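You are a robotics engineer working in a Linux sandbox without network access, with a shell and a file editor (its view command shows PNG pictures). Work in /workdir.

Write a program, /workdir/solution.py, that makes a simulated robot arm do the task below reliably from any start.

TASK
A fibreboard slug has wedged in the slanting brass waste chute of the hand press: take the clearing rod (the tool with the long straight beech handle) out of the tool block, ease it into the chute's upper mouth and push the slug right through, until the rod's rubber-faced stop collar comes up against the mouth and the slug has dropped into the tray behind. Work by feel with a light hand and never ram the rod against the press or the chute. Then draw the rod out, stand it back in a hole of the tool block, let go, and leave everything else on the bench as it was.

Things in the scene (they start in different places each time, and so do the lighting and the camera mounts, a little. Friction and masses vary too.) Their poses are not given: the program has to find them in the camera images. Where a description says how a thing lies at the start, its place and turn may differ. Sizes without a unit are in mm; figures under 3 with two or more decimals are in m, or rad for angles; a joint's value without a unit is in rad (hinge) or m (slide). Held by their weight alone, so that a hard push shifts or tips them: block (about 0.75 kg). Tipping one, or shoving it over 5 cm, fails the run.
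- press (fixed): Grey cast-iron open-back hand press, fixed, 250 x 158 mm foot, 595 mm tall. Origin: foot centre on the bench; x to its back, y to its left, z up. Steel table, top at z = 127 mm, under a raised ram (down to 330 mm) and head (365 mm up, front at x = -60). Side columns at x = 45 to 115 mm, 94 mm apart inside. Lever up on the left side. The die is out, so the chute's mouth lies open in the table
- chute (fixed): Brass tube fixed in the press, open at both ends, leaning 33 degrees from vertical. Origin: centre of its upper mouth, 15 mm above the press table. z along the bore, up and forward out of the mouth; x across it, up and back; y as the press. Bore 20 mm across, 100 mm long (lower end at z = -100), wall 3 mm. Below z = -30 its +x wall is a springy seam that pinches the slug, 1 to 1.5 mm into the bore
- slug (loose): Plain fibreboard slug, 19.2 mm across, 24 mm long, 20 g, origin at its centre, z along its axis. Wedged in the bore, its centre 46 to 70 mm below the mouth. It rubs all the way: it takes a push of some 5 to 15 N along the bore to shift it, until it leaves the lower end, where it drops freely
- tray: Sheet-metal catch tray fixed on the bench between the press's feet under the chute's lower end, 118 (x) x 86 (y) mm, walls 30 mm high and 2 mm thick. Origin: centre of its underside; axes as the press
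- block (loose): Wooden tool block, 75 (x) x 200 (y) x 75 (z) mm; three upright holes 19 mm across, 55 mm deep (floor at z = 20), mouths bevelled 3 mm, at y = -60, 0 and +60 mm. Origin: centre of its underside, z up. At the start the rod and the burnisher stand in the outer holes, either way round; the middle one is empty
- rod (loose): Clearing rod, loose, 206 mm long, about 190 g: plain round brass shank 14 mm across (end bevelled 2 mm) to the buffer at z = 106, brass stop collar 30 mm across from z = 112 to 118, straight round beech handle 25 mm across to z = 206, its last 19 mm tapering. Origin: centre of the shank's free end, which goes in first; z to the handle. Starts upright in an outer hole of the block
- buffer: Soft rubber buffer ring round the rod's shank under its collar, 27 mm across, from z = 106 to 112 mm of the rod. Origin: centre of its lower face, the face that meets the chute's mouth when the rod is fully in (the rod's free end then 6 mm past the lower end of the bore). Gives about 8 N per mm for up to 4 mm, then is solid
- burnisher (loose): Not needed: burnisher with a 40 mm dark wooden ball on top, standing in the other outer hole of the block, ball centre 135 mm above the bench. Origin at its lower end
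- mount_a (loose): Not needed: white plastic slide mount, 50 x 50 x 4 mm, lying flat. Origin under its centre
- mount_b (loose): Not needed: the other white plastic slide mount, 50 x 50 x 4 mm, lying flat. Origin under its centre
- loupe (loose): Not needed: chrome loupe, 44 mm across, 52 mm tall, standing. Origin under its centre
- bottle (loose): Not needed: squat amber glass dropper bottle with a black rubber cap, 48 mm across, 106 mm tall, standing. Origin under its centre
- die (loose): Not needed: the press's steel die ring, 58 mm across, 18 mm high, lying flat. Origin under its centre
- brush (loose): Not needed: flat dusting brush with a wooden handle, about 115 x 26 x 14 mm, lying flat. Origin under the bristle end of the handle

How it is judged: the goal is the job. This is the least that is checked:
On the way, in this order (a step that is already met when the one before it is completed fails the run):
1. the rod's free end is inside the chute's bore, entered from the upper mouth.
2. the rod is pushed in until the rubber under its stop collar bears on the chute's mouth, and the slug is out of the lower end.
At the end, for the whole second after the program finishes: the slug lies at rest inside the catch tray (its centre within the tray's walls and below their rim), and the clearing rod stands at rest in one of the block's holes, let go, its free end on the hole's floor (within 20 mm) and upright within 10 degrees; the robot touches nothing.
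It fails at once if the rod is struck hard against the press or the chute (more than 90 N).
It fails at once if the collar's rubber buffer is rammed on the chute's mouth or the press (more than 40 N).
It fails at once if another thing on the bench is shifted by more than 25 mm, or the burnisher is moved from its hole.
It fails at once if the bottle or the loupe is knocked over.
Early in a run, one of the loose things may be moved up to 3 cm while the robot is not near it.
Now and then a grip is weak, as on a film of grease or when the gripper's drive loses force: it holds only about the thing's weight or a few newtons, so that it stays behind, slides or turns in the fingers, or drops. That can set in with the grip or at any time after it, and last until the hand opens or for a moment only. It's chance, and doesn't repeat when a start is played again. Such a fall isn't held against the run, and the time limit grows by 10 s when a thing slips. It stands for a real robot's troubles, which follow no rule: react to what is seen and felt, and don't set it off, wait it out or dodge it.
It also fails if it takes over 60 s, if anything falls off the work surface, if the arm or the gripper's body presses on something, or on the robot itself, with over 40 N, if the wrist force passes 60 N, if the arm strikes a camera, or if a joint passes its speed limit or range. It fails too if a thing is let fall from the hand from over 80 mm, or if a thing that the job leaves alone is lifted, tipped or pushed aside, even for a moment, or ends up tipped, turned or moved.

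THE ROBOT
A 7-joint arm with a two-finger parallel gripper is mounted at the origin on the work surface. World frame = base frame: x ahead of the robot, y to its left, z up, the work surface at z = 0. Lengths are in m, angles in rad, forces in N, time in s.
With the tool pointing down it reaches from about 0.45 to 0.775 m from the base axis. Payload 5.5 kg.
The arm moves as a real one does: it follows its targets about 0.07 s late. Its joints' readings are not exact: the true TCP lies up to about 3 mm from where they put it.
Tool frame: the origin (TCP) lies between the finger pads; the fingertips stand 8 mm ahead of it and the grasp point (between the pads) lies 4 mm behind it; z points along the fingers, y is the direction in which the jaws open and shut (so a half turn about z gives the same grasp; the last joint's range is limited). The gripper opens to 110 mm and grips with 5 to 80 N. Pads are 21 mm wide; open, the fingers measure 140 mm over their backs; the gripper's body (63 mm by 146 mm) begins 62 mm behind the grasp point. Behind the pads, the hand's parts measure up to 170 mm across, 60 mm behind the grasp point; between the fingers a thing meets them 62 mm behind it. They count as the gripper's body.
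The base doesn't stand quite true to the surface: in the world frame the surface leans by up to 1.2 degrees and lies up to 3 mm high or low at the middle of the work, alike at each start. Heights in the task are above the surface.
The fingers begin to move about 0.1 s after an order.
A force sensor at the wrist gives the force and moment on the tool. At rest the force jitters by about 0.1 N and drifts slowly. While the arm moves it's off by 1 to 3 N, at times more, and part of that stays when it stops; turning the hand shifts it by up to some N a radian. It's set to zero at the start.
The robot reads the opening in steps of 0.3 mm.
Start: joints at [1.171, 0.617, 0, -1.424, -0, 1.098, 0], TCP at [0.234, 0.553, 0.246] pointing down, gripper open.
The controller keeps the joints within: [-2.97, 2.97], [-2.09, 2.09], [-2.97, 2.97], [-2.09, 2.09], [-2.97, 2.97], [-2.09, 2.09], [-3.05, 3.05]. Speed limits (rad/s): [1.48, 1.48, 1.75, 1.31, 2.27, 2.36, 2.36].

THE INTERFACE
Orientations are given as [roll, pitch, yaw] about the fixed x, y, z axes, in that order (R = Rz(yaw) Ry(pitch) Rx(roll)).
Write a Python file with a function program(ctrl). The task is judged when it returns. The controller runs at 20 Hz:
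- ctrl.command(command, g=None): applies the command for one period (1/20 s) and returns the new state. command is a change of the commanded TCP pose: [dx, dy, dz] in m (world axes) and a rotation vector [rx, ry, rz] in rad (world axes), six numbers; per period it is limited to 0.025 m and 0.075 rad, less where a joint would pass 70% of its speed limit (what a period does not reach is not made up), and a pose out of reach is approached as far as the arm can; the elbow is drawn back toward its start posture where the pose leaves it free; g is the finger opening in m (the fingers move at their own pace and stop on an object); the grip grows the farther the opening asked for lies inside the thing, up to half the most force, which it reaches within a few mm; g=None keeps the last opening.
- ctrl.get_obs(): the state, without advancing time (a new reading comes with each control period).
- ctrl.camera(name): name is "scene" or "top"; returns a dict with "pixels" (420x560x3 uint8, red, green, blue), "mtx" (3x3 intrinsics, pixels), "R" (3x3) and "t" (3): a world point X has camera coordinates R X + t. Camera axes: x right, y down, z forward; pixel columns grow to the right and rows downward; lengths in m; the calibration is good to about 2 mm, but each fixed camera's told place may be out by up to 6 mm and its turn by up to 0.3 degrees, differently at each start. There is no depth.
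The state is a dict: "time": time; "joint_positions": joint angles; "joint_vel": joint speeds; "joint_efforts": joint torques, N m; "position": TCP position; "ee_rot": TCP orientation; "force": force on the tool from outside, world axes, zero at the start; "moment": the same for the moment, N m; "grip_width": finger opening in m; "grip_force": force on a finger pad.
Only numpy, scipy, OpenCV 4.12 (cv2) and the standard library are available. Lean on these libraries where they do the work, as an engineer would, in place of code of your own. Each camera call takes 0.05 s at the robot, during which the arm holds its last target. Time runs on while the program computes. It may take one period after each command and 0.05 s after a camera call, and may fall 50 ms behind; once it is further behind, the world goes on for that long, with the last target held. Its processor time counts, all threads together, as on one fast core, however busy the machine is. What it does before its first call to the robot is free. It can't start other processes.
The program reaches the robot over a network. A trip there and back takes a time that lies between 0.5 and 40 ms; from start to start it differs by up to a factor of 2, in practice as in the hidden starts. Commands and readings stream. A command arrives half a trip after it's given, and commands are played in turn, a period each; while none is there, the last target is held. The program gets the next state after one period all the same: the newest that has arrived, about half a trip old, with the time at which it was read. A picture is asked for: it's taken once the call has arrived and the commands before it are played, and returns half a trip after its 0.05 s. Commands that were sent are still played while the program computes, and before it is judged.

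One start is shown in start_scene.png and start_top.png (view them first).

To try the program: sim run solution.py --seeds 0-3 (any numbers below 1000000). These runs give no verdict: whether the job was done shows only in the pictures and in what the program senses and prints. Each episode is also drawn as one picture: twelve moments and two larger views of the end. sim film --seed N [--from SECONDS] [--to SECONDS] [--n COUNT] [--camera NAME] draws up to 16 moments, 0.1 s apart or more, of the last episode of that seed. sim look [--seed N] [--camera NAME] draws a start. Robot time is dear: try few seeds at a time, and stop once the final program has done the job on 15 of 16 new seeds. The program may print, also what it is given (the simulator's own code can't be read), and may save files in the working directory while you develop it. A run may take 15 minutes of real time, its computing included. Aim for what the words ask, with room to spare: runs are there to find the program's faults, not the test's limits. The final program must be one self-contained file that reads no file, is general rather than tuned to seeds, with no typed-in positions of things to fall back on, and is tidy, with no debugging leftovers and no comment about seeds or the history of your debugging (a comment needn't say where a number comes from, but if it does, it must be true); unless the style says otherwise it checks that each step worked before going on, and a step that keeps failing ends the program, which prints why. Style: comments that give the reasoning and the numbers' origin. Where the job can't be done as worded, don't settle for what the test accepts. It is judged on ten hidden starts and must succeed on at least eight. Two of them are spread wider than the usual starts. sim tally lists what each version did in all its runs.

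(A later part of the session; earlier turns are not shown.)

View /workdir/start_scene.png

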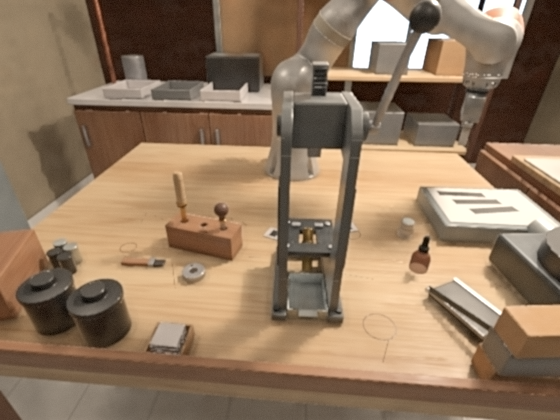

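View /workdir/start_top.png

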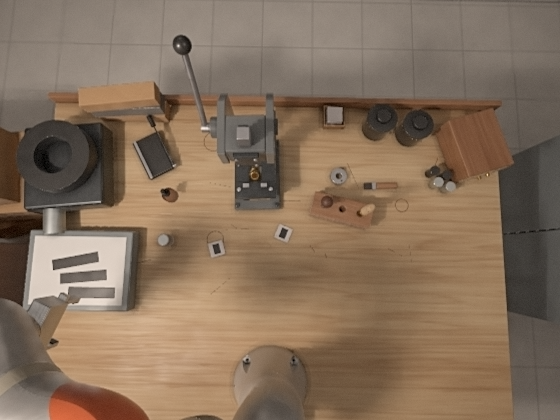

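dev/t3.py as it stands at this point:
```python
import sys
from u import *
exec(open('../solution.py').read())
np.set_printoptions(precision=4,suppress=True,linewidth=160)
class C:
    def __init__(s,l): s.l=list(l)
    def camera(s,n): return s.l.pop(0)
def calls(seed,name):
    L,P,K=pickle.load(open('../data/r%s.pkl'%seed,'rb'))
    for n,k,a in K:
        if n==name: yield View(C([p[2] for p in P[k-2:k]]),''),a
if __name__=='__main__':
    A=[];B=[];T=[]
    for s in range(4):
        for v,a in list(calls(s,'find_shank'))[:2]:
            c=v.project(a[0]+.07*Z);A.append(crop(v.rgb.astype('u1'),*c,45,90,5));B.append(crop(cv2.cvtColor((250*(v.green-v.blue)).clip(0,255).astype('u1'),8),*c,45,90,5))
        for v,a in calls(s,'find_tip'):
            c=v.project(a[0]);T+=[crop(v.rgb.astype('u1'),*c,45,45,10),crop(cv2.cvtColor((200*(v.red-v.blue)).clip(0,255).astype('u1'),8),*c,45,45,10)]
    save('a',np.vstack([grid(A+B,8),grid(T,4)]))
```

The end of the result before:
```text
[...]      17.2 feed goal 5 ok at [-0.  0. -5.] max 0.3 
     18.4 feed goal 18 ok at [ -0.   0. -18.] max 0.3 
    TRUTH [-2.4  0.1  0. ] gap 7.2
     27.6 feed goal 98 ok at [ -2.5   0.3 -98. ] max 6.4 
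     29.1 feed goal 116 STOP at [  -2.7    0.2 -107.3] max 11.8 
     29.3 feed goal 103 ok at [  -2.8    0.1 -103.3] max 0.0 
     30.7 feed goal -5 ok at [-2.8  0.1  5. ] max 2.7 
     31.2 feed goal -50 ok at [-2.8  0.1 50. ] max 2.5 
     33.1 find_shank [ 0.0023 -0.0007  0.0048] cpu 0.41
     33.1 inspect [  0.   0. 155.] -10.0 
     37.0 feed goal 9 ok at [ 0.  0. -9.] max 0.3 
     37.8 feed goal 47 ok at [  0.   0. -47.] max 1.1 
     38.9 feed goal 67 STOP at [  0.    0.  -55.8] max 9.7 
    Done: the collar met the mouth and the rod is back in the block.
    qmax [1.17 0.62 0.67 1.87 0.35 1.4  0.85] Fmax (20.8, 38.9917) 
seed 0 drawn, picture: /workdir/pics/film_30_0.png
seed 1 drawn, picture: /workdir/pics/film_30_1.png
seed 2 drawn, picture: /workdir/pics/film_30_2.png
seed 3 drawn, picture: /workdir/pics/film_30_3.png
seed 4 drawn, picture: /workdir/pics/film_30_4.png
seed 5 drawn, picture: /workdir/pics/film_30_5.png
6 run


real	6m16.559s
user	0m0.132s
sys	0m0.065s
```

```bash
cd /workdir/dev; python3 - <<'E'
from t3 import *
A=[];T=[]
for s in range(6):
    for v,a in list(calls(s,'find_shank'))[:2]:
        c=v.project(a[0]+.1*Z);A.append(crop(v.rgb.astype('u1'),*c,30,100,5))
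    v,a=next(calls(s,'find_tip'));c=v.project(a[0]);im=crop((v.rgb*1.4).clip(0,255).astype('u1'),*c,40,40,15)
    t=find_tip(v,*a)
    for t,col in((a[0],(255,0,0)),(t,(0,255,0))):
      if t is not None:
        for an in np.linspace(0,6.28,20):
            p=(v.project(t+a[1]@[.007*np.cos(an),.007*np.sin(an),.002])-c+20)*15;cv2.circle(im,p.round().astype(int).tolist(),1,col)
    L,P,K=pickle.load(open('../data/r%s.pkl'%s,'rb'));m=place(find_press(View(C([P[0][2],P[1][2]]),'')),.142,0*Z)
    for an in np.linspace(0,6.28,20):
      for r in(.01,.013):
        p=(v.project(m+a[1]@[r*np.cos(an),r*np.sin(an),0])-c+20)*15;cv2.circle(im,p.round().astype(int).tolist(),1,(0,255,255))
    T.append(im)
save('a',np.vstack([grid(A,12),grid(T,3)]))
plot(pickle.load(open('../data/r2.pkl','rb'))[0],'b')
E
```

View /workdir/pics/a.png

View /workdir/pics/b.png

View /workdir/pics/film_30_2.png

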